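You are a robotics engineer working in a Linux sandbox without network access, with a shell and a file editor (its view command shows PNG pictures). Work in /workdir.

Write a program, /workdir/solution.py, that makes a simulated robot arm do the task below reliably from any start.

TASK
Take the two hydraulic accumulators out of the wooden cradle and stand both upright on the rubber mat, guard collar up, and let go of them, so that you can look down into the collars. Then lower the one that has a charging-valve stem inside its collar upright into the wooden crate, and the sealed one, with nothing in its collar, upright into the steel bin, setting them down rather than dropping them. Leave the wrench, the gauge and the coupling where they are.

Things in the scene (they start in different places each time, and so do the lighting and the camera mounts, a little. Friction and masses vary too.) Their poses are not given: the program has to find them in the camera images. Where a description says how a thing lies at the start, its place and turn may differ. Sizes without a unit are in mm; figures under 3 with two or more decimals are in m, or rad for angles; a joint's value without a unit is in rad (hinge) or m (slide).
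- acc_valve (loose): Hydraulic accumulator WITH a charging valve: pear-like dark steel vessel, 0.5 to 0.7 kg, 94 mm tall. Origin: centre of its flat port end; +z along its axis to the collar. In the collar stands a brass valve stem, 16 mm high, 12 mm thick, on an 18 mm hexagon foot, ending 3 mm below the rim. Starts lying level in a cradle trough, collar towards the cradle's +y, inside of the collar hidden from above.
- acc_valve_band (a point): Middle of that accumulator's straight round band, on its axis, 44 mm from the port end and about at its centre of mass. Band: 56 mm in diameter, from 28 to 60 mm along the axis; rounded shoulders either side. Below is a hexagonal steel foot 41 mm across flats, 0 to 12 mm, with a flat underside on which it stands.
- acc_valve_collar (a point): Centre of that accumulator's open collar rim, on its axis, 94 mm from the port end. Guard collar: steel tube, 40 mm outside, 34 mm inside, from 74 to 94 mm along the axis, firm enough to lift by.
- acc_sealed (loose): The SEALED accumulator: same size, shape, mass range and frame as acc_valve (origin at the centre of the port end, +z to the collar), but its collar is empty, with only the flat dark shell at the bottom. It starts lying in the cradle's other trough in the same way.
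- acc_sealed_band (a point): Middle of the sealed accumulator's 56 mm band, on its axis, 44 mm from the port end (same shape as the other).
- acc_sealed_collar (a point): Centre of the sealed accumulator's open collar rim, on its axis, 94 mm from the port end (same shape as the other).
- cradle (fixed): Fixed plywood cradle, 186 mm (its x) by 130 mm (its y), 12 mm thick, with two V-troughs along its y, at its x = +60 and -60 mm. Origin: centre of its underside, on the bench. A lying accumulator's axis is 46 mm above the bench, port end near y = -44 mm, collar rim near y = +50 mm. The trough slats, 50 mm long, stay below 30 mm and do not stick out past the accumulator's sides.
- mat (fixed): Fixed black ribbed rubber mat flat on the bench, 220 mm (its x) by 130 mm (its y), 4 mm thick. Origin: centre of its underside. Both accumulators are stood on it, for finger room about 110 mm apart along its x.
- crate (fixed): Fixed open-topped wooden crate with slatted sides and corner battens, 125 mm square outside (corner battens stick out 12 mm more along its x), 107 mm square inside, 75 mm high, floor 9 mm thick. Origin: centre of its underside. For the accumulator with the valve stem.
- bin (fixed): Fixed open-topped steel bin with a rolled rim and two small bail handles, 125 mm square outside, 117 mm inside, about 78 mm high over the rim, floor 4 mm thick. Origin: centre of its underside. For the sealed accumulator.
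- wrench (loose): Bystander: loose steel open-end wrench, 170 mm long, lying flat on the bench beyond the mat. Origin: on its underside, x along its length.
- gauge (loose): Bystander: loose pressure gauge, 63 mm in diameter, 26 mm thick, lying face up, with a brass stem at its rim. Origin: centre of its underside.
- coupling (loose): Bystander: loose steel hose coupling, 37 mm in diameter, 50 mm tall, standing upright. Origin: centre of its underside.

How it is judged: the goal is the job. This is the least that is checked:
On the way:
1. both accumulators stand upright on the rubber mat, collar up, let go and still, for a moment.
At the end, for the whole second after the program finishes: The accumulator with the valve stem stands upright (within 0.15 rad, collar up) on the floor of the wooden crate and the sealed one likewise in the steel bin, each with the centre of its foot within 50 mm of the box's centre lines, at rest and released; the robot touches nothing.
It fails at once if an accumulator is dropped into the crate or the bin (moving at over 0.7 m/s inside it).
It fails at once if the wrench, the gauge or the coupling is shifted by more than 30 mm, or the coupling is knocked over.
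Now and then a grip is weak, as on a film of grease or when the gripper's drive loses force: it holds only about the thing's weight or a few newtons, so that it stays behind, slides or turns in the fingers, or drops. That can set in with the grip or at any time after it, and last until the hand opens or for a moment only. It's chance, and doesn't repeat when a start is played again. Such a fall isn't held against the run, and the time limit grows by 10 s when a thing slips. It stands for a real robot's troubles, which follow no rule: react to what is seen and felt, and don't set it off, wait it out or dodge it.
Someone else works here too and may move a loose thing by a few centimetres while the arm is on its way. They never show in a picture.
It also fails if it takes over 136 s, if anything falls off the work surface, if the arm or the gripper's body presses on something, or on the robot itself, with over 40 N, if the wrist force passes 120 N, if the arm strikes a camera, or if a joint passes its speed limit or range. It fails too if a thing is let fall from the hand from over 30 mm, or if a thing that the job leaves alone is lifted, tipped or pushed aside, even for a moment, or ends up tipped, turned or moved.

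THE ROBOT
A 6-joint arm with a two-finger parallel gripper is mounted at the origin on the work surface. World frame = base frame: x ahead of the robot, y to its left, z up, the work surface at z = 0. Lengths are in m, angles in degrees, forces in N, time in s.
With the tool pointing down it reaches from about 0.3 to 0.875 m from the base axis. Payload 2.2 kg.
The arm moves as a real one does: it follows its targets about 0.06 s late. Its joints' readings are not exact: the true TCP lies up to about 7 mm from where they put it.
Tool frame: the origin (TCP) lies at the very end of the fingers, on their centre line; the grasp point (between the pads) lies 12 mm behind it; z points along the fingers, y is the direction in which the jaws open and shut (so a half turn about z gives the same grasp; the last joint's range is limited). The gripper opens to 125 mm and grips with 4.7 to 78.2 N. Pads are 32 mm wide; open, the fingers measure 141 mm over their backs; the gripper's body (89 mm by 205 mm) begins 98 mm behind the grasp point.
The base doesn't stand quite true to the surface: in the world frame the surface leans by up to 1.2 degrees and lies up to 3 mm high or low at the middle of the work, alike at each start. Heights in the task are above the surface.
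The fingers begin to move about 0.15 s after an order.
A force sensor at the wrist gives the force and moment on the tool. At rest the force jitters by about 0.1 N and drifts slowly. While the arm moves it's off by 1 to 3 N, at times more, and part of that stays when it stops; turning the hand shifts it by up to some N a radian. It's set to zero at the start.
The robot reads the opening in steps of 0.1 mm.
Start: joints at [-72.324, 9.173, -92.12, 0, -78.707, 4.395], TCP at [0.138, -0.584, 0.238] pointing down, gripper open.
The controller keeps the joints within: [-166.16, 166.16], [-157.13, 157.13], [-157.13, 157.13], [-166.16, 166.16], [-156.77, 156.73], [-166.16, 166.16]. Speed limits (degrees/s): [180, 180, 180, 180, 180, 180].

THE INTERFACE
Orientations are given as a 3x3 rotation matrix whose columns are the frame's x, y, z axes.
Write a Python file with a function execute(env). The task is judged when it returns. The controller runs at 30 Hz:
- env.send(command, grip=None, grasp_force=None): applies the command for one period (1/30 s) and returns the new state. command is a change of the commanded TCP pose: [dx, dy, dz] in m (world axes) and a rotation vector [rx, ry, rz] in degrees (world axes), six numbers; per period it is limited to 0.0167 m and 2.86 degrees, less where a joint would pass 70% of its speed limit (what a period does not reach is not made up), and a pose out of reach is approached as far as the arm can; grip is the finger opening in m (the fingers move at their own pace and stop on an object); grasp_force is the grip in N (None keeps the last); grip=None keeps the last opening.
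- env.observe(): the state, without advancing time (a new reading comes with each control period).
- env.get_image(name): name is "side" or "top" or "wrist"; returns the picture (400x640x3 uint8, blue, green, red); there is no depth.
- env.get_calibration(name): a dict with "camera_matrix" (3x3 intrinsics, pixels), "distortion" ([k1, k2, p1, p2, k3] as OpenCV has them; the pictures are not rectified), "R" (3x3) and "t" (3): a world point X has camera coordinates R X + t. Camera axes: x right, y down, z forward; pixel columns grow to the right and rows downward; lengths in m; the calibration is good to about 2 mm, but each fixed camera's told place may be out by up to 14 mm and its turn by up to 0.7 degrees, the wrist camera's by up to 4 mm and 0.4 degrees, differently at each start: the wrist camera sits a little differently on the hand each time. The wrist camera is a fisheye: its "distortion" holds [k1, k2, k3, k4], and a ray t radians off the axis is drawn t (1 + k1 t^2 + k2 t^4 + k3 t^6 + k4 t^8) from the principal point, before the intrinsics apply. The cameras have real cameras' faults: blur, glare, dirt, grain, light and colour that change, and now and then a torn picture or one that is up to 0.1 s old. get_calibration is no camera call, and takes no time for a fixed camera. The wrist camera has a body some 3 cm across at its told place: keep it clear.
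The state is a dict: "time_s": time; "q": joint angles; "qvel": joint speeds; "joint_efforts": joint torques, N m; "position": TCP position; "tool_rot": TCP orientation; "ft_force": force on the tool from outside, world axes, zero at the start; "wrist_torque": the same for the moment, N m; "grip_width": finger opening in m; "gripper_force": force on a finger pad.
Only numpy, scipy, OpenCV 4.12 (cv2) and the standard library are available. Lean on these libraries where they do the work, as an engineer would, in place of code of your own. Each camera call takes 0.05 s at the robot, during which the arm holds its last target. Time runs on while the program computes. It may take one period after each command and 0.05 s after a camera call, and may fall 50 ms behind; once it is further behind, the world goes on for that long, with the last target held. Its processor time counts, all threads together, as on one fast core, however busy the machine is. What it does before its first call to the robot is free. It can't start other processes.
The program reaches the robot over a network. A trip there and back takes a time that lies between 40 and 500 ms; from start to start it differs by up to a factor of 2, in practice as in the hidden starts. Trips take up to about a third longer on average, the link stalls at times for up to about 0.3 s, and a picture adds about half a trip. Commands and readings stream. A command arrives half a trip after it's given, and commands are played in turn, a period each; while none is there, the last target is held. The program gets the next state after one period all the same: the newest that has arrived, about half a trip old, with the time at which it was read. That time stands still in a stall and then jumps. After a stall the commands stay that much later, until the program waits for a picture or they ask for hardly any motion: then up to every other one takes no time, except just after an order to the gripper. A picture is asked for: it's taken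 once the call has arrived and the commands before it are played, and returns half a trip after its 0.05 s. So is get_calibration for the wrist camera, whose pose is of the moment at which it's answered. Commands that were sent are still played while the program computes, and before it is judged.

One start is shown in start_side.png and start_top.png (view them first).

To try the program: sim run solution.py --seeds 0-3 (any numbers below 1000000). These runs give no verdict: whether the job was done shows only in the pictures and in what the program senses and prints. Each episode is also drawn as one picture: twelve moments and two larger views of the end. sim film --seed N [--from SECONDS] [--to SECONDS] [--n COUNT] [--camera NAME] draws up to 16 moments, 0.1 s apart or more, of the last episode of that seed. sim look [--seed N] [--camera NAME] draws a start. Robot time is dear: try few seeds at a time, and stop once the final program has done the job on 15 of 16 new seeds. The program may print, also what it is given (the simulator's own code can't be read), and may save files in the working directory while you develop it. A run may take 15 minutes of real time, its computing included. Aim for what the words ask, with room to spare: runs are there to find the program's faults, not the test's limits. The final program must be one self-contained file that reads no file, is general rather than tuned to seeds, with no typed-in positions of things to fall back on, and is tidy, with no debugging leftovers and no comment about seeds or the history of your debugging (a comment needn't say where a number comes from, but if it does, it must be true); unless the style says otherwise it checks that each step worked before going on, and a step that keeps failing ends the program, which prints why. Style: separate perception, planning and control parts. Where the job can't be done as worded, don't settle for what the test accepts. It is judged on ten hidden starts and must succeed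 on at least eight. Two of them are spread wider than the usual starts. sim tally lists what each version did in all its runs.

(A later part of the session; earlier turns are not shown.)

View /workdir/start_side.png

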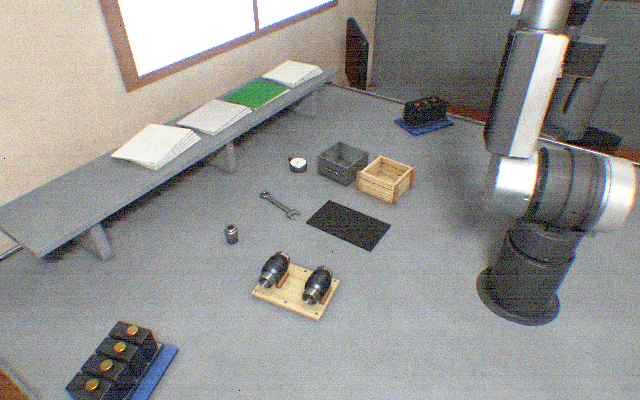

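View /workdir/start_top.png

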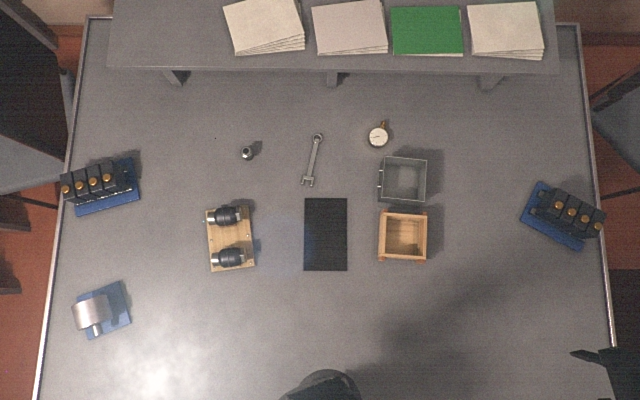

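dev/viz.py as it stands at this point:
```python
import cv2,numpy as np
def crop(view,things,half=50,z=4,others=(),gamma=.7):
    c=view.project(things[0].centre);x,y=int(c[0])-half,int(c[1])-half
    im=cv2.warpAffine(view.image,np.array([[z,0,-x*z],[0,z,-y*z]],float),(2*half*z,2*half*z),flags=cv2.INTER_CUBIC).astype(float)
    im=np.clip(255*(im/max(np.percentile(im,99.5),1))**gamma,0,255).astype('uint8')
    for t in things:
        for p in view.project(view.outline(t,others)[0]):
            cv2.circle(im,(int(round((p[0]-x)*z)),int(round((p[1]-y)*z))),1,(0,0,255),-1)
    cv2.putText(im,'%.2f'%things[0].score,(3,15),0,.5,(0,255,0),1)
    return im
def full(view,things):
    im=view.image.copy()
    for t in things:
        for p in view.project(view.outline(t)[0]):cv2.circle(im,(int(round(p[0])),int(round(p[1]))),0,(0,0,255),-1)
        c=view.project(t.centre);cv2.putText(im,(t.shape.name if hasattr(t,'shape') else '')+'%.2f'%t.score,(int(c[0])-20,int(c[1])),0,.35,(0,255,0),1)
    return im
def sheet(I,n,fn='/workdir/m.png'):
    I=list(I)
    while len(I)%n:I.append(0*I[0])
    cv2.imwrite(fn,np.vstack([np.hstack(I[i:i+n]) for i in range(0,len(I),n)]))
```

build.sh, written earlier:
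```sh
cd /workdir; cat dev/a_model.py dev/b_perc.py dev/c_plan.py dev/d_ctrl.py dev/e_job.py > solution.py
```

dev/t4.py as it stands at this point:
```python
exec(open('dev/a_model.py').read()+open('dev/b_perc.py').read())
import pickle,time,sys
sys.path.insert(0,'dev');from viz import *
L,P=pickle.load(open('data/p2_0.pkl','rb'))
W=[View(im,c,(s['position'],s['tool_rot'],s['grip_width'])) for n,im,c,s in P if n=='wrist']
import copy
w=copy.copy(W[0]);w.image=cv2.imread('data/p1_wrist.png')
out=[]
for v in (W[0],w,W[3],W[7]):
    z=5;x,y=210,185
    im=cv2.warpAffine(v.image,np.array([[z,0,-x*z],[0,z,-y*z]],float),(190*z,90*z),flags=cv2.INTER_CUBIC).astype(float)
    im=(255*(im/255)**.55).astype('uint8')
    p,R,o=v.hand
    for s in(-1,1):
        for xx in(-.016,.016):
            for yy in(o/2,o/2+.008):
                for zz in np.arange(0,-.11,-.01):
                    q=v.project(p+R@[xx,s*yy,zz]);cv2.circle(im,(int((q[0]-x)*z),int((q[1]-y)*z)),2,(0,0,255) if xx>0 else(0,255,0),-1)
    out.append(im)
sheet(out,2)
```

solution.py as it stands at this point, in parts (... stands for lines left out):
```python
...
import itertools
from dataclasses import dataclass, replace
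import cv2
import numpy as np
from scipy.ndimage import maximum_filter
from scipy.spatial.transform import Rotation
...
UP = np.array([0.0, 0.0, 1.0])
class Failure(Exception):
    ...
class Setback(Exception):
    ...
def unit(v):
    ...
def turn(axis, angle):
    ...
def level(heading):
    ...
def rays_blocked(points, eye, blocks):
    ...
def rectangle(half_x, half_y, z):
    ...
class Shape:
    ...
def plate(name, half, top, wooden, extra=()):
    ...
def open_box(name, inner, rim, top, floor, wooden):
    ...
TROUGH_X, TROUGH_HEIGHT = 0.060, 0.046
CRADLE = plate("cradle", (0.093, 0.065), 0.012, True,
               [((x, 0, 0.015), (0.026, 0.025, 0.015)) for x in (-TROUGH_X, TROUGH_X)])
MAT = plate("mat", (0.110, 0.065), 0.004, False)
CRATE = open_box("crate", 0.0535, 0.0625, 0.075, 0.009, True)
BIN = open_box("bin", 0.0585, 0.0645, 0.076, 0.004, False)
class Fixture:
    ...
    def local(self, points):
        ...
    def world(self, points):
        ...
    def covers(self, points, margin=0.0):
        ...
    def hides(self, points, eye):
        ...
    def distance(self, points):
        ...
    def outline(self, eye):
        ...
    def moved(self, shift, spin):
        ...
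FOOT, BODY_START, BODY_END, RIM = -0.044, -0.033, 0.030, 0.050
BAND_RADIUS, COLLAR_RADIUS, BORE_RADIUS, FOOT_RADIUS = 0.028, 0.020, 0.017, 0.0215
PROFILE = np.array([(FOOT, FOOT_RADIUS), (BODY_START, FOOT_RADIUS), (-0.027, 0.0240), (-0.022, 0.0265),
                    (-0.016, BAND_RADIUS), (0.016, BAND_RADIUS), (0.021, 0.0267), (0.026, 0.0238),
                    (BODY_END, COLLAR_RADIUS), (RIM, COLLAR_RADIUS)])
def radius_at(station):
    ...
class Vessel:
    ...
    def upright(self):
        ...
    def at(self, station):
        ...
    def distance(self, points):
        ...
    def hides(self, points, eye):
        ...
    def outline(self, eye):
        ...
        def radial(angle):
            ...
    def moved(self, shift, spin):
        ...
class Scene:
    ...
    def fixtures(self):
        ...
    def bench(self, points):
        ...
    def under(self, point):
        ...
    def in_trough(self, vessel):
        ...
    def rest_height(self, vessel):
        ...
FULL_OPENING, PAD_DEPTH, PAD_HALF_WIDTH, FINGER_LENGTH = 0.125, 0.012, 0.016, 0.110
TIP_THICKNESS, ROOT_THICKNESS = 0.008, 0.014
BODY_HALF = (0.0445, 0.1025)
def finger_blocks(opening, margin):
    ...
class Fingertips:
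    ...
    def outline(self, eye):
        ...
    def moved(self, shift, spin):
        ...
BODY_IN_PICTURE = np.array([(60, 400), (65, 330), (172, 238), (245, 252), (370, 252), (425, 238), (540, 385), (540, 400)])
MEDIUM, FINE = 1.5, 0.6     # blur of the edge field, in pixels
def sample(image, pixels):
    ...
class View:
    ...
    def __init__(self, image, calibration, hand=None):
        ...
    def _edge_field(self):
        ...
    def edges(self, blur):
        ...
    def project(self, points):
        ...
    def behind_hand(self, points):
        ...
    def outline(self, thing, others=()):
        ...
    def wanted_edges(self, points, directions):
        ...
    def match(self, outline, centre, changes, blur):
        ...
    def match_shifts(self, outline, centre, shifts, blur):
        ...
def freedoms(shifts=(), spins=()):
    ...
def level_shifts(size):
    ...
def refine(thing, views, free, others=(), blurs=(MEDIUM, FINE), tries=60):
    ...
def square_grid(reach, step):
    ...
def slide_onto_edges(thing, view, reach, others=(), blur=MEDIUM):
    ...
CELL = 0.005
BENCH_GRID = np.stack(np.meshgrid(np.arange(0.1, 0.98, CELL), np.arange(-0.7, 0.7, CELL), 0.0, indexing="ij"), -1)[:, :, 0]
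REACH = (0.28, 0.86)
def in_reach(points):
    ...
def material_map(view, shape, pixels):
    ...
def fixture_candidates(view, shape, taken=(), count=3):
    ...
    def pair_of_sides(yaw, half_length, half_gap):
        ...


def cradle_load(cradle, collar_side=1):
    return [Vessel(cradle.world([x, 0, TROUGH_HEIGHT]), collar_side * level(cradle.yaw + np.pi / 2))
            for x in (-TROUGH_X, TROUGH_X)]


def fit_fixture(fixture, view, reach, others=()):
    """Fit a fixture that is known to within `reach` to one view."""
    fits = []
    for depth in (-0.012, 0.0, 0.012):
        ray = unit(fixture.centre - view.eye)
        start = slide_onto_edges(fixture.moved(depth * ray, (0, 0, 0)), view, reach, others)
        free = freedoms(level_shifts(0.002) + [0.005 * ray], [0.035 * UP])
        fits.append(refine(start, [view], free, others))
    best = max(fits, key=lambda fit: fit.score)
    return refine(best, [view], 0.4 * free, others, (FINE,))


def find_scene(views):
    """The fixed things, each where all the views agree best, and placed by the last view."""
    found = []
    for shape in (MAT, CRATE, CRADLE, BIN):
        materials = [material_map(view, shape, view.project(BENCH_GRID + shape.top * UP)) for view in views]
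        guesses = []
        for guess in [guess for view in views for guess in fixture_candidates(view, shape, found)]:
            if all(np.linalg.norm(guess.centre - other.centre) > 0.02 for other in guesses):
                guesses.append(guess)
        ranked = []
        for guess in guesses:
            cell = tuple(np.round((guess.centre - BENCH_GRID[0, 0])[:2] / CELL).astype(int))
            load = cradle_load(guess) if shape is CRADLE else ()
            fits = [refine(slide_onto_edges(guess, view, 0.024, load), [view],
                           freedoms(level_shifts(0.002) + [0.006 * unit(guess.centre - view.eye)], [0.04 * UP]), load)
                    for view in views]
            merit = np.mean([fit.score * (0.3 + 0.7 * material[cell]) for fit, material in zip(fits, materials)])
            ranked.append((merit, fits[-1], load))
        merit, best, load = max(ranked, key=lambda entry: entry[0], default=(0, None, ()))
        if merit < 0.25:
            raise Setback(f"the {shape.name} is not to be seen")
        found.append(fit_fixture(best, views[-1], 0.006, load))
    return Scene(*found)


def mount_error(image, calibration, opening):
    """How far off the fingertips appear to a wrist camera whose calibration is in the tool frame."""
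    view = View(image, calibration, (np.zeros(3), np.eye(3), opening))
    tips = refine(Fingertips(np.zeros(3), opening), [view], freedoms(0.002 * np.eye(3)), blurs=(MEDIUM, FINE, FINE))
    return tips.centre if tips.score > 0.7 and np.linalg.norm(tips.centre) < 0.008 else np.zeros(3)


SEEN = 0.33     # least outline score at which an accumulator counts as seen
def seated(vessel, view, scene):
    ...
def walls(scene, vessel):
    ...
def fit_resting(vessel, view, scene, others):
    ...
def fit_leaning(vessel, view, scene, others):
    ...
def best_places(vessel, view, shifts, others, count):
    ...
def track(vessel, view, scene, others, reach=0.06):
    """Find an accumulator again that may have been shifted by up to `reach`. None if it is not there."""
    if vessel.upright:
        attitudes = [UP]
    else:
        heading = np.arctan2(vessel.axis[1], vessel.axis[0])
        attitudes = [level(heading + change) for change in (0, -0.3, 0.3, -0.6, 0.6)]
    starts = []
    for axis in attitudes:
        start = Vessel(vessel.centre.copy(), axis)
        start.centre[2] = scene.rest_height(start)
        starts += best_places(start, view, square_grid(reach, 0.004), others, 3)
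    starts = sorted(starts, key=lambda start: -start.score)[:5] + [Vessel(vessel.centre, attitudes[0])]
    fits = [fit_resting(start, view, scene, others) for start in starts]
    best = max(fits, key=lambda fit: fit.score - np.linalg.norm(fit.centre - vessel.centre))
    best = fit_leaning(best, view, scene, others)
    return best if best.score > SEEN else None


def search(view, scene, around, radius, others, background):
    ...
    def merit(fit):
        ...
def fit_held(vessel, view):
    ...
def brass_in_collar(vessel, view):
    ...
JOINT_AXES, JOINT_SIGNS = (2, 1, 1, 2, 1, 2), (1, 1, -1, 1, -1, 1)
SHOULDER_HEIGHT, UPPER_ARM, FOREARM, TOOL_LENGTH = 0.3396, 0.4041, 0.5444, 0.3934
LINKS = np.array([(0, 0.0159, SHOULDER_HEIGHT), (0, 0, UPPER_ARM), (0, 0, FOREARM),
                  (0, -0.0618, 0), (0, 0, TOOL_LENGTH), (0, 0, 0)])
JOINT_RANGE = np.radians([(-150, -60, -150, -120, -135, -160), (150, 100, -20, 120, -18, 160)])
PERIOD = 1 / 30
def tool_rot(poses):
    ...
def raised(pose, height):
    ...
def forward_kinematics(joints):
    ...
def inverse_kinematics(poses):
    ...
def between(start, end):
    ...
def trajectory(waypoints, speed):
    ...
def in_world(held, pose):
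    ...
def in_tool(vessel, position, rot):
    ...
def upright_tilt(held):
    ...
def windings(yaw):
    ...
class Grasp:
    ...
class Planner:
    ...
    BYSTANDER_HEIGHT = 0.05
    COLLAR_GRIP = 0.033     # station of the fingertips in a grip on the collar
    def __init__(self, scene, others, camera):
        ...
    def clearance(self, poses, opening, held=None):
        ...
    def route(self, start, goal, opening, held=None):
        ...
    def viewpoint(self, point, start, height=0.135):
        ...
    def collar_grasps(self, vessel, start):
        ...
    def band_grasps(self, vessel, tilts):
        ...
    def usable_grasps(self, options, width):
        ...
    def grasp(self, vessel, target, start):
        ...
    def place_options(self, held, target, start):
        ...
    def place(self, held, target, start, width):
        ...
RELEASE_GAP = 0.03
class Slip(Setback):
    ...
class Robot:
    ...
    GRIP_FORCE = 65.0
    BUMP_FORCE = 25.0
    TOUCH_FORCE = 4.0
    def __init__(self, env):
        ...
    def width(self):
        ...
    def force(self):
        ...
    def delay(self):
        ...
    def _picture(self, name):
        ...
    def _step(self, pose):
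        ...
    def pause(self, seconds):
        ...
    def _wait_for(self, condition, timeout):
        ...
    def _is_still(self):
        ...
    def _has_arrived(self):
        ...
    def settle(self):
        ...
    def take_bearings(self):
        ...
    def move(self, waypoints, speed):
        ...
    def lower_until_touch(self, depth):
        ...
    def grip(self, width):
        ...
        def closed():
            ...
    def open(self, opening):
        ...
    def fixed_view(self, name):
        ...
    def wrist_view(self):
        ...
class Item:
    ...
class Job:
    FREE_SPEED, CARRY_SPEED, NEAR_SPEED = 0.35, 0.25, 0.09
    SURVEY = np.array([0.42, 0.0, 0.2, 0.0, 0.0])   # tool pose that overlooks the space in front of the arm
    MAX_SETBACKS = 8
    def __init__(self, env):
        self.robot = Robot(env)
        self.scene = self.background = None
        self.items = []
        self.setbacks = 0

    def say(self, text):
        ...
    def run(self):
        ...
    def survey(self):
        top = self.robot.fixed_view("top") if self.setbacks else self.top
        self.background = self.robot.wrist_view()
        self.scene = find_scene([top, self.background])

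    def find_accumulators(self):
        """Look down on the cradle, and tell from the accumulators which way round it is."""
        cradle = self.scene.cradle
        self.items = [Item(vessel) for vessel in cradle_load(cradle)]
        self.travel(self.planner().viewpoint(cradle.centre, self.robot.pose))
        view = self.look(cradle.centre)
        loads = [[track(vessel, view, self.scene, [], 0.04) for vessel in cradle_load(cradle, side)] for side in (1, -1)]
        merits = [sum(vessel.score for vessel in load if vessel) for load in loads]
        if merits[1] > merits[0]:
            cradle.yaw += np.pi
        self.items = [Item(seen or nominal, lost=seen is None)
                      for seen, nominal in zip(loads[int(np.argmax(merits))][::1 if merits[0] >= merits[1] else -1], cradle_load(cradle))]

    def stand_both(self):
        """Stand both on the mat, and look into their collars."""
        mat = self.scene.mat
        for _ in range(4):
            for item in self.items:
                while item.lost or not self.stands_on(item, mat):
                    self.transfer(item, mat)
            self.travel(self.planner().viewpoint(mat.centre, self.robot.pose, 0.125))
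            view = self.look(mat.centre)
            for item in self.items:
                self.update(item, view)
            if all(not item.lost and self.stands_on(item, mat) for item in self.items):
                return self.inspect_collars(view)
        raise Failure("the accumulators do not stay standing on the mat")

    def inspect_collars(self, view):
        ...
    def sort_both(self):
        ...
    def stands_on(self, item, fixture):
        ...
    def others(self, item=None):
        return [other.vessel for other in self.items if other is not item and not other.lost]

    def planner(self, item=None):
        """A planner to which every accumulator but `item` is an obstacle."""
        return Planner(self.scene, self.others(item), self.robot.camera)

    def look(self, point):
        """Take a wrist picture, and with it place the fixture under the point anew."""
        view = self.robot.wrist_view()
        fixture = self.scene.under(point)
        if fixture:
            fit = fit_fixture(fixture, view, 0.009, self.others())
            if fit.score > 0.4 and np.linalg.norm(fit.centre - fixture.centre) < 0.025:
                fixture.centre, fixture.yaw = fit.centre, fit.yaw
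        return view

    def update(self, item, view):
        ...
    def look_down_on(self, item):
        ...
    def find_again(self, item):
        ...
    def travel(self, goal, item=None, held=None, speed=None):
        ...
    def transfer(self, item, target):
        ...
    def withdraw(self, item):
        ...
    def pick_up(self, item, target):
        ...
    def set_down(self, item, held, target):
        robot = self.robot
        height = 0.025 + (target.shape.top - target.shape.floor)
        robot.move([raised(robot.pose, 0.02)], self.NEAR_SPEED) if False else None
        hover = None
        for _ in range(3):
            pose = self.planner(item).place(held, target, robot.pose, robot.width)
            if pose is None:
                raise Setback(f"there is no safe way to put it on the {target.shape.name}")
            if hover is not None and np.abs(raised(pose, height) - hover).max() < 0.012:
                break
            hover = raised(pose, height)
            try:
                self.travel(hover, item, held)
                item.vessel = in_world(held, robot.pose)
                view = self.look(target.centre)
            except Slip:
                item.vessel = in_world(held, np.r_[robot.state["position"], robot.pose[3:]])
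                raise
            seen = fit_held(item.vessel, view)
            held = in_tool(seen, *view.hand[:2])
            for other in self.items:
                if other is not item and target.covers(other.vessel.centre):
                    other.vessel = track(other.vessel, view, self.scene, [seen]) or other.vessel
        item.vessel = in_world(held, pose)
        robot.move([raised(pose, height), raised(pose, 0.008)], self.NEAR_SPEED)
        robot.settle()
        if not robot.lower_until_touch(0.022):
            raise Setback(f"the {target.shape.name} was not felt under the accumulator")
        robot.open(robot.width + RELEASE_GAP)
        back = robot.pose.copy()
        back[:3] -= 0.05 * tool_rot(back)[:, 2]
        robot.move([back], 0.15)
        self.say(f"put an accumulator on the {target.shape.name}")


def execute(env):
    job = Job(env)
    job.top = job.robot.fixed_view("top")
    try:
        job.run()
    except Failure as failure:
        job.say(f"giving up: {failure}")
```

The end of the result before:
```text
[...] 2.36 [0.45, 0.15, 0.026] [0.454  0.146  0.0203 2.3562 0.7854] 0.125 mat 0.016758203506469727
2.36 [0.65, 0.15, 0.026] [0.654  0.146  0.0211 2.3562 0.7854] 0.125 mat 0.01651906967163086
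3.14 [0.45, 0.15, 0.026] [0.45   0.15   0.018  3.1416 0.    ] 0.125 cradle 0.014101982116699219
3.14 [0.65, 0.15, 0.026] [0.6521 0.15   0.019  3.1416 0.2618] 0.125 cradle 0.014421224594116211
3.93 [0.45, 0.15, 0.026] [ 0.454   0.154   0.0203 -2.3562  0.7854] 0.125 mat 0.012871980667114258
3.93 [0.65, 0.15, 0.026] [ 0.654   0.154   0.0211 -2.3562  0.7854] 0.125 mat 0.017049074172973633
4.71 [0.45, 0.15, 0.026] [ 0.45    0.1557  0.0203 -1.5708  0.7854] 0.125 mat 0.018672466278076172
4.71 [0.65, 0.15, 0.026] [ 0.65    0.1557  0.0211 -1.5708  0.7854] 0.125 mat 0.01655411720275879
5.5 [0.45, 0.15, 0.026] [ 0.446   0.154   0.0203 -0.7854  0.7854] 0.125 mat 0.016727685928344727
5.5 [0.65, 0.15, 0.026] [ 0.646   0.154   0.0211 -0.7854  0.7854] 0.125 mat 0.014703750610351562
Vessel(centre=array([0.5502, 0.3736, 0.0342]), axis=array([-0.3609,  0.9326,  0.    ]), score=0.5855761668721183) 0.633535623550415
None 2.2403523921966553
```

```bash
cd /workdir; python3 - <<'E'
s=open('dev/b_perc.py').read()
s=s.replace('''def mount_error(''','''def orient_cradle(cradle, views):
    """The cradle's board looks the same after a half turn: turn it so that the collars point to its +y."""
    vote = 0.0
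    for view in views:
        placed = fit_fixture(cradle, view, 0.009 if view.hand else 0.027, cradle_load(cradle))
        for side in (1, -1):
            vote += side * sum(refine(vessel, [view], freedoms(level_shifts(0.002))).score
                               for vessel in cradle_load(placed, side))
    if vote < 0:
        cradle.yaw += np.pi


def mount_error(''')
s=s.replace('''    best = max(fits, key=lambda fit: fit.score - np.linalg.norm(fit.centre - vessel.centre))
''','''    best = max(fits, key=lambda fit: fit.score - np.linalg.norm(fit.centre - vessel.centre))
    if not best.upright:
        reverse = fit_resting(replace(best, axis=-best.axis), view, scene, others)
        best = reverse if reverse.score > best.score + 0.06 else best
''')
open('dev/b_perc.py','w').write(s)
s=open('dev/e_job.py').read()
a=s.index("        view = self.look(cradle.centre)\n");b=s.index("    def stand_both")
s=s[:a]+'''        view = self.look(cradle.centre, 0.018)
        orient_cradle(cradle, [*self.fixed_views, view])
        self.items = [Item(vessel) for vessel in cradle_load(cradle)]
        for item in self.items:
            self.update(item, view)

'''+s[b:]
s=s.replace('''        top = self.robot.fixed_view("top") if self.setbacks else self.top
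        self.background = self.robot.wrist_view()
        self.scene = find_scene([top, self.background])
''','''        self.background = self.robot.wrist_view()
        self.scene = find_scene([self.fixed_views[min(self.setbacks, 1)], self.background])
''')
s=s.replace('''        self.scene = self.background = None
''','''        self.fixed_views = [self.robot.fixed_view(name) for name in ("top", "side")]
        self.scene = self.background = None
''').replace('''    job.top = job.robot.fixed_view("top")\n''','')
s=s.replace("def look(self, point):","def look(self, point, reach=0.009):").replace("fit_fixture(fixture, view, 0.009, self.others())","fit_fixture(fixture, view, reach, self.others())").replace("fixture.centre) < 0.025","fixture.centre) < reach + 0.018")
s=s.replace("        robot.move([raised(robot.pose, 0.02)], self.NEAR_SPEED) if False else None\n","")
open('dev/e_job.py','w').write(s)
E
sh dev/build.sh
cat > dev/rec_tail.py <<'E'

# ---- development recorder
import pickle,os,traceback,time as _t
np.set_printoptions(precision=4,suppress=True,linewidth=160)
_execute=execute;REC={'states':[],'views':[],'fits':[]}
class Rec:
    def __init__(s,env):s.env=env
    def __getattr__(s,n):return getattr(s.env,n)
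    def send(s,c,g=None,f=None):
        g,f=INJECT(s,c,g,f)
        st=s.env.send(c,g,f);REC['states'].append((st,np.array(c),g));return st
def INJECT(s,c,g,f):return g,f
_vi=View.__init__
def _init(s,im,c,hand=None):
    _vi(s,im,c,hand);s.idx=len(REC['views']);REC['views'].append((im,c,hand))
View.__init__=_init
def _d(t):return None if t is None else (t.shape.name,t.centre.copy(),t.yaw,t.score) if isinstance(t,Fixture) else ('v',t.centre.copy(),t.axis.copy(),t.score)
def _wrap(name,vi):
    f=globals()[name]
    def g(*a,**k):
        r=f(*a,**k);tm=REC['states'][-1][0]['time_s'] if REC['states'] else 0
        sc=[x for x in a if isinstance(x,Scene)]
        if name!='fit_fixture' or a[1].hand:
            REC['fits'].append((name,a[vi].idx,_d(a[0]) if vi else None,_d(r),tm,[_d(x) for x in sc[0].fixtures] if sc else None))
            if VERB:print('     %.1f'%tm,name,a[vi].idx,r and (_d(r)[0],r.centre,np.round(_d(r)[2],3),round(r.score,2)), 'd=%s'%np.round(1000*(r.centre-a[0].centre),1) if r and vi else '')
        return r
    globals()[name]=g
VERB=int(open('/workdir/dev/verb').read())
for n,vi in (('track',1),('fit_held',1),('search',0),('fit_fixture',1)):_wrap(n,vi)
_lo=Robot.lower_until_touch
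def _low(s,d):
    z=s.pose[2];n=len(REC['states']);r=_lo(s,d);F=[x[0]['ft_force'][2] for x in REC['states'][n:]]
    print('     touch',r,'after %.1f mm'%(1000*(z-s.pose[2])),'delay %.2f'%s.delay,'F0 %.1f Fend %.1f'%(F[0],F[-1]));return r
Robot.lower_until_touch=_low
def execute(env):
    try:_execute(Rec(env))
    except Exception:traceback.print_exc(file=__import__('sys').stdout)
    k='%06d'%(int(_t.time()*10)%1000000);pickle.dump(REC,open(f'/workdir/data/run_{k}.pkl','wb'));print('saved',k)
E
echo 1 > dev/verb
cat >> dev/build.sh <<'E'
cat solution.py dev/rec_tail.py > dev/rec.py
E
cat > dev/show.py <<'E'
exec(open('solution.py').read())
import pickle,time,sys
sys.path.insert(0,'dev');from viz import *
SH={s.name:s for s in(MAT,CRATE,BIN,CRADLE)}
def mk(d):return Vessel(*d[1:]) if d[0]=='v' else Fixture(SH[d[0]],*d[1:])
def load(k):
    R=pickle.load(open(f'data/run_{k}.pkl','rb'));return R,[View(*v) for v in R['views']]
if __name__=='__main__':
    out=[]
    for k in sys.argv[1:]:
      R,V=load(k)
      for name,i,a,r,t,sc in R['fits']:
        if name=='fit_fixture' or not(r or a):continue
        im=crop(V[i],[mk(r or a)],40,3);cv2.putText(im,f'{name} {i} {t:.0f}s'+('' if r else ' NONE'),(3,232),0,.5,(0,255,255),1);out.append(im)
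    sheet(out,8)
E
sh dev/build.sh; sim run dev/rec.py --seeds 1
```

```text
seed 1: ran (71.81 s, 4.15 s of it while the program computed)
  peaks (forces smoothed over 0.04 s; joint_speed as a share of its limit): {'wrist_N': 16.54, 'joint_speed': 0.49}
  printed:
         5.5 fit_fixture 3 ('mat', array([ 0.5203,  0.033 , -0.0064]), np.float64(3.072), 1.2) d=[-0.  -0.  -0.1]
         5.5 fit_fixture 3 ('crate', array([ 0.6605, -0.2217, -0.0055]), np.float64(0.075), 0.76) d=[ 0.2 -0.3 -0.6]
         5.5 fit_fixture 3 ('cradle', array([ 0.4952,  0.3603, -0.0138]), np.float64(0.282), 0.7) d=[-2.   8.8 -9.8]
         5.5 fit_fixture 3 ('bin', array([ 0.436 , -0.2448, -0.0058]), np.float64(0.122), 0.71) d=[-0.2 -0.4 -0.6]
         9.5 fit_fixture 4 ('cradle', array([ 0.4908,  0.3463, -0.0124]), np.float64(0.369), 0.85) d=[ -4.4 -14.    1.4]
         9.5 fit_fixture 4 ('cradle', array([ 0.5008,  0.3503, -0.0115]), np.float64(0.364), 0.86) d=[10.1  4.   0.9]
         9.5 track 4 ('v', array([0.441 , 0.324 , 0.0336]), array([-0.364,  0.931,  0.   ]), 0.66) d=[ 6.1 -0.7  0. ]
         9.5 track 4 ('v', array([0.5524, 0.3701, 0.0336]), array([-0.368,  0.93 ,  0.   ]), 0.62) d=[5.7 2.1 0. ]
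         12.3 fit_fixture 5 ('cradle', array([ 0.495 ,  0.3475, -0.0095]), np.float64(0.354), 0.75) d=[4.3 1.2 2.9]
         12.3 track 5 ('v', array([0.4418, 0.3216, 0.0365]), array([-0.347,  0.938,  0.   ]), 0.78) d=[ 0.8 -2.4  2.9]
         14.3 track 6 ('v', array([0.4429, 0.3216, 0.0365]), array([-0.354,  0.935,  0.   ]), 0.7) d=[1.1 0.  0. ]
         17.9 fit_fixture 7 ('mat', array([ 0.5281,  0.0359, -0.0128]), np.float64(3.073), 0.39) d=[ 7.9  2.9 -6.4]
         17.9 fit_held 7 ('v', array([0.4645, 0.0381, 0.067 ]), array([ 0., -0.,  1.]), 0.55) d=[-0.9  1.3  0.4]
         touch True after 6.7 mm delay 0.34 F0 -6.0 Fend 6.8
      21.6 s  put an accumulator on the mat
         24.4 fit_fixture 8 ('cradle', array([ 0.4946,  0.3521, -0.003 ]), np.float64(0.369), 0.73) d=[-0.4  4.6  6.5]
         24.4 track 8 ('v', array([0.5523, 0.3702, 0.0393]), array([-0.342,  0.939, -0.023]), 0.78) d=[-0.1  0.1  5.7]
         26.4 track 9 ('v', array([0.5505, 0.3887, 0.043 ]), array([-0.285,  0.959,  0.   ]), 0.49) d=[-1.8 18.5  3.7]
      26.8 s  the accumulator has moved
         28.8 fit_fixture 10 ('cradle', array([ 0.4951,  0.3499, -0.0056]), np.float64(0.363), 0.84) d=[ 0.5 -2.2 -2.6]
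         28.8 track 10 ('v', array([0.5521, 0.3721, 0.0404]), array([-0.346,  0.938,  0.   ]), 0.74) d=[  1.6 -16.6  -2.6]
      29.2 s  the accumulator has moved
         30.0 fit_fixture 11 ('cradle', array([ 0.4963,  0.3499, -0.0059]), np.float64(0.368), 0.78) d=[ 1.2  0.1 -0.3]
         30.0 track 11 ('v', array([0.5523, 0.3722, 0.0401]), array([-0.349,  0.937,  0.   ]), 0.73) d=[ 0.2  0.1 -0.3]
         31.9 track 12 ('v', array([0.5539, 0.3667, 0.038 ]), array([-0.34 ,  0.939, -0.04 ]), 0.74) d=[ 1.6 -5.5 -2.1]
         36.1 fit_fixture 13 ('mat', array([ 0.5251,  0.0304, -0.0045]), np.float64(3.073), 0.66) d=[ 4.8 -2.6  1.9]
         36.1 fit_held 13 ('v', array([0.5726, 0.0329, 0.0581]), array([-0.01 ,  0.027,  1.   ]), 0.66) d=[-2.6  3.8 -8.5]
         36.1 track 13 ('v', array([0.4705, 0.0332, 0.0435]), array([0., 0., 1.]), 0.48) d=[ 5.1 -3.6  1.9]
         37.4 fit_fixture 14 ('mat', array([ 0.5257,  0.031 , -0.0041]), np.float64(3.075), 0.65) d=[0.7 0.7 0.4]
         37.4 fit_held 14 ('v', array([0.5798, 0.0269, 0.0686]), array([ 0., -0.,  1.]), 0.65) d=[-0.2  0.3  0.1]
         37.4 track 14 ('v', array([0.4714, 0.0334, 0.0439]), array([0., 0., 1.]), 0.48) d=[0.9 0.2 0.4]
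         touch True after 11.3 mm delay 0.34 F0 -5.8 Fend 6.5
      41.8 s  put an accumulator on the mat
         44.6 fit_fixture 15 ('mat', array([ 0.5218,  0.0318, -0.0062]), np.float64(3.069), 1.08) d=[-3.9  0.8 -2. ]
         44.6 track 15 ('v', array([0.4665, 0.0351, 0.0418]), array([0., 0., 1.]), 0.75) d=[-4.9  1.6 -2. ]
         44.6 track 15 ('v', array([0.5804, 0.029 , 0.0418]), array([0., 0., 1.]), 0.76) d=[-0.2  1.6 -2. ]
      45.0 s  both stand on the mat; brass in the collars: [ 0.27 -0.03]
         45.8 fit_fixture 16 ('mat', array([ 0.5209,  0.0316, -0.0046]), np.float64(3.072), 1.1) d=[-0.9 -0.1  1.5]
         45.8 track 16 ('v', array([0.4658, 0.0352, 0.0434]), array([0., 0., 1.]), 0.62) d=[-0.6  0.1  1.5]
         47.4 track 17 ('v', array([0.4663, 0.0348, 0.0434]), array([0., 0., 1.]), 0.56) d=[ 0.5 -0.4  0. ]
         51.1 fit_fixture 18 ('crate', array([ 0.6585, -0.2238, -0.0007]), np.float64(0.084), 0.74) d=[-1.9 -2.   4.8]
         51.1 fit_held 18 ('v', array([ 0.6601, -0.2205,  0.1379]), array([0., 0., 1.]), 0.59) d=[-0.3  1.3 -0.6]
         touch True after 7.5 mm delay 0.34 F0 -5.2 Fend 6.9
      55.8 s  put an accumulator on the crate
         57.2 fit_fixture 19 ('mat', array([ 0.5217,  0.0301, -0.0057]), np.float64(3.068), 0.85) d=[ 0.8 -1.5 -1.1]
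         57.2 track 19 ('v', array([0.5801, 0.0274, 0.0423]), array([0., 0., 1.]), 0.69) d=[-0.2 -1.6  0.4]
         58.8 track 20 ('v', array([0.5803, 0.0272, 0.0423]), array([0., 0., 1.]), 0.71) d=[ 0.1 -0.2  0. ]
         62.4 fit_fixture 21 ('bin', array([ 0.4342, -0.2424, -0.0048]), np.float64(0.135), 0.62) d=[-1.7  2.4  0.9]
         62.4 fit_held 21 ('v', array([ 0.4355, -0.2436,  0.1389]), array([0., 0., 1.]), 0.58) d=[-0.5  1.2 -0.4]
         touch True after 7.2 mm delay 0.34 F0 -5.0 Fend 6.7
      67.0 s  put an accumulator on the bin
         68.2 fit_fixture 22 ('bin', array([ 0.4362, -0.2418, -0.0019]), np.float64(0.127), 0.69) d=[2.  0.6 2.9]
         68.2 track 22 ('v', array([ 0.4364, -0.241 ,  0.0461]), array([0., 0., 1.]), 0.84) d=[2.1 1.4 2.9]
         69.8 fit_fixture 23 ('crate', array([ 0.6591, -0.2225, -0.0004]), np.float64(0.076), 0.86) d=[0.6 1.3 0.4]
         69.8 track 23 ('v', array([ 0.657 , -0.2211,  0.0526]), array([0., 0., 1.]), 0.83) d=[-1.5  2.7  0.4]
      70.3 s  done: both accumulators stand in their boxes
    saved 228495
seed 1 drawn, picture: /workdir/pics/film_3_1.png
1 run
```

```bash
cd /workdir; python3 dev/show.py 228495; python3 -c "
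import pickle,numpy as np
np.set_printoptions(precision=4,suppress=True,linewidth=160)
R=pickle.load(open('data/run_228495.pkl','rb'))
for s,c,g in R['states']:
    if 14.3<s['time_s']<16 or 19.6<s['time_s']<21.3:print(s['time_s'],s['position'][2].round(4),s['ft_force'].round(1),round(s['grip_width'],4),round(s['gripper_force'],1),g,c[2].round(4))
"
```

View /workdir/m.png

View /workdir/pics/film_3_1.png

```text
14.8083 0.0312 [-0.9  1.1 -0.5] 0.125 0.0 0.0 0.0
14.8333 0.0312 [-0.9  1.  -0.4] 0.125 0.0 0.0 0.0
14.875 0.0312 [-0.8  1.  -0.5] 0.125 0.0 0.0 0.0
14.9083 0.0313 [-0.9  1.1 -0.3] 0.125 0.0 0.0 0.0
14.9417 0.0313 [-1.   1.2 -0.4] 0.125 0.0 0.0 0.0
14.975 0.0314 [-1.   1.  -0.3] 0.125 0.0 0.0 0.0
15.0083 0.0314 [-1.   0.8 -0.3] 0.125 0.0 0.0 0.0
15.0417 0.0314 [-0.8  1.1 -0.5] 0.125 0.0 0.0 0.0
15.075 0.0314 [-0.8  1.2 -0.4] 0.125 0.0 0.0 0.0
15.1083 0.0314 [-0.9  1.  -0.4] 0.125 0.0 0.0 0.0
15.1417 0.0314 [-0.9  1.  -0.4] 0.125 0.0 0.0 0.0
15.175 0.0314 [-0.9  1.1 -0.4] 0.124 0.0 0.0 0.0
15.2083 0.0314 [-1.   0.9 -0.5] 0.119 0.0 0.0 0.0
15.2417 0.0314 [-0.8  1.1 -0.4] 0.1119 0.0 0.0 0.0
15.2667 0.0314 [-1.   1.1 -0.4] 0.1059 0.0 0.0 0.0
15.3083 0.0314 [-0.9  1.1 -0.5] 0.0951 0.0 0.0 0.0
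15.325 0.0315 [-0.9  1.  -0.4] 0.0907 0.0 0.0 0.0
15.375 0.0315 [-0.9  0.9 -0.4] 0.0771 0.0 0.0 0.0
15.4083 0.0315 [-0.9  1.  -0.4] 0.0679 0.0 0.0 0.0
15.4417 0.0315 [-0.8  1.  -0.3] 0.0588 0.0 0.0 0.0
15.475 0.0314 [ 0.6  2.4 -1.3] 0.0553 65.0 0.0 0.0
15.5 0.0315 [ 0.7  1.5 -1.3] 0.0553 65.0 0.0 0.0
15.5417 0.0315 [ 1.5  1.  -1.5] 0.0553 65.0 0.0 0.0
15.575 0.0315 [ 1.5  1.4 -0.7] 0.0553 65.0 0.0 0.0
15.6083 0.0315 [ 1.4  1.2 -1.4] 0.0553 65.0 0.0 0.0
15.6417 0.0315 [ 1.   1.4 -1.2] 0.0553 65.0 0.0 0.0
15.675 0.0315 [ 1.5  1.3 -1. ] 0.0553 65.0 0.0 0.0001
15.7083 0.0315 [ 1.8  1.1 -1.2] 0.0553 65.0 0.0 0.0004
15.7417 0.0315 [ 1.6  1.4 -1. ] 0.0553 65.0 0.0 0.0009
15.775 0.0314 [ 2.   1.2 -1.1] 0.0553 65.0 0.0 0.0018
15.8 0.0314 [ 2.1  1.1 -1. ] 0.0553 65.0 0.0 0.0027
15.8417 0.0314 [ 2.3  1.1 -0.8] 0.0553 65.0 0.0 0.0036
15.875 0.0314 [ 2.5  1.  -0.9] 0.0553 65.0 0.0 0.0042
15.9083 0.0314 [ 2.5  1.2 -0.9] 0.0553 65.0 0.0 0.0043
15.9417 0.0314 [ 2.6  1.1 -0.7] 0.0553 65.0 0.0 0.004
15.975 0.0314 [ 2.8  0.9 -1.1] 0.0553 65.0 0.0 0.0033
19.6083 0.0449 [-0.7  0.3 -5.9] 0.0553 65.0 0.0 -0.0004
19.6417 0.0448 [-0.9  0.1 -5.4] 0.0553 65.0 0.0 -0.0004
19.675 0.0445 [-0.7  0.3 -5.2] 0.0553 65.0 0.0 -0.0004
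19.7083 0.0441 [-0.5  0.1 -5.4] 0.0553 65.0 0.0 -0.0004
19.7417 0.0436 [-0.6  0.2 -5.6] 0.0553 65.0 0.0 -0.0004
19.775 0.0431 [-0.5  0.  -5.9] 0.0553 65.0 0.0 -0.0004
19.8083 0.0426 [-0.6  0.1 -5.8] 0.0553 65.0 0.0 -0.0004
19.8417 0.0421 [-0.6  0.1 -5.7] 0.0553 65.0 0.0 -0.0004
19.875 0.0417 [-0.4  0.4 -5.7] 0.0553 65.0 0.0 -0.0004
19.9083 0.0413 [-0.4  0.3 -5.7] 0.0553 65.0 0.0 -0.0004
19.9417 0.0408 [-0.6  0.4 -5.7] 0.0553 65.0 0.0 -0.0004
19.975 0.0404 [-0.8  0.3 -5.7] 0.0553 65.0 0.0 -0.0004
20.0083 0.0399 [-0.8  0.4 -5.7] 0.0553 65.0 0.0 -0.0004
20.0417 0.0395 [-1.   0.5 -5.7] 0.0553 65.0 0.0 -0.0004
20.075 0.0392 [-0.8  0.4 -5.7] 0.0553 65.0 0.0 -0.0004
20.1 0.0389 [-0.7  0.5 -5.9] 0.0553 65.0 0.0 -0.0004
20.125 0.0386 [-0.7  0.5 -5.5] 0.0553 65.0 0.0 -0.0004
20.175 0.0384 [-0.4 -0.4 -2.9] 0.0553 65.0 0.0 -0.0004
20.2083 0.0384 [-0.5 -1.2 -1.4] 0.0553 65.0 0.0 -0.0004
20.2417 0.0384 [-0.6 -2.   0.5] 0.0553 65.0 0.0 -0.0004
20.275 0.0384 [-0.7 -2.4  2.4] 0.0553 65.0 0.0 0.0018
20.3 0.0383 [-0.7 -3.1  3.9] 0.0553 65.0 0.0 0.0018
20.3417 0.0383 [-0.8 -4.1  6.8] 0.0553 65.0 0.0 0.0018
20.375 0.0383 [-0.9 -5.1  9.2] 0.0553 65.0 0.08532799999999999 0.0
20.4083 0.0383 [-0.9 -5.5 10.8] 0.0553 65.0 0.08532799999999999 0.0
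20.4417 0.0383 [-0.8 -5.9 12.2] 0.0553 65.0 0.08532799999999999 0.0
20.475 0.0383 [-0.9 -6.4 13.6] 0.0553 65.0 0.08532799999999999 0.0
20.5083 0.0383 [-0.8 -6.8 15. ] 0.0553 65.0 0.08532799999999999 0.0
20.5417 0.0383 [-0.9 -6.9 15.8] 0.0553 65.0 0.08532799999999999 0.0
20.575 0.0383 [-1.4 -5.6 12.6] 0.0553 65.0 0.08532799999999999 0.0
20.6083 0.0383 [-2.3 -2.7  4.4] 0.0553 65.0 0.08532799999999999 0.0
20.6417 0.0384 [-3.9 -0.1 -3.1] 0.0553 65.0 0.08532799999999999 0.0
20.675 0.0385 [-1.   1.6 -5.5] 0.0553 65.0 0.08532799999999999 0.0
20.7083 0.0385 [ 0.9  1.  -5. ] 0.0553 65.0 0.08532799999999999 0.0
20.7417 0.0385 [ 0.4 -0.5 -4.9] 0.0553 65.0 0.08532799999999999 0.0
20.775 0.0392 [-1.5  1.1  1.6] 0.0584 0.0 0.08532799999999999 0.0
20.8 0.0394 [-1.8  0.6  0.7] 0.0629 0.0 0.08532799999999999 0.0
20.8417 0.0394 [-0.1  1.6  0.9] 0.0724 0.0 0.08532799999999999 0.0
20.875 0.0394 [-0.7 -0.  -0. ] 0.0789 0.0 0.08532799999999999 0.0
20.9083 0.0394 [-1.   0.2  0.5] 0.0822 0.0 0.08532799999999999 0.0
20.9417 0.0393 [-0.7 -0.3 -0.1] 0.0837 0.0 0.08532799999999999 0.0001
20.975 0.0394 [-0.5  0.6  0.3] 0.0846 0.0 0.08532799999999999 0.0004
21.0 0.0394 [-0.8  1.1  0.5] 0.0849 0.0 0.08532799999999999 0.0008
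21.0417 0.0394 [-0.5  0.8  0.5] 0.0852 0.0 0.08532799999999999 0.0012
21.075 0.0393 [-0.7  0.1  0.4] 0.0853 0.0 0.08532799999999999 0.0018
21.1083 0.0392 [-0.7  0.1  0.3] 0.0853 0.0 0.08532799999999999 0.0023
21.1417 0.0392 [-0.6  0.3  0.2] 0.0853 0.0 0.08532799999999999 0.0028
21.175 0.0392 [-0.5  0.8  0.2] 0.0853 0.0 0.08532799999999999 0.0032
21.2083 0.0392 [-0.6  0.6  0.3] 0.0853 0.0 0.08532799999999999 0.0034
21.2417 0.0392 [-0.5  0.4  0.2] 0.0853 0.0 0.08532799999999999 0.0035
21.275 0.0392 [-0.3  0.4 -0. ] 0.0853 0.0 0.08532799999999999 0.0034
```

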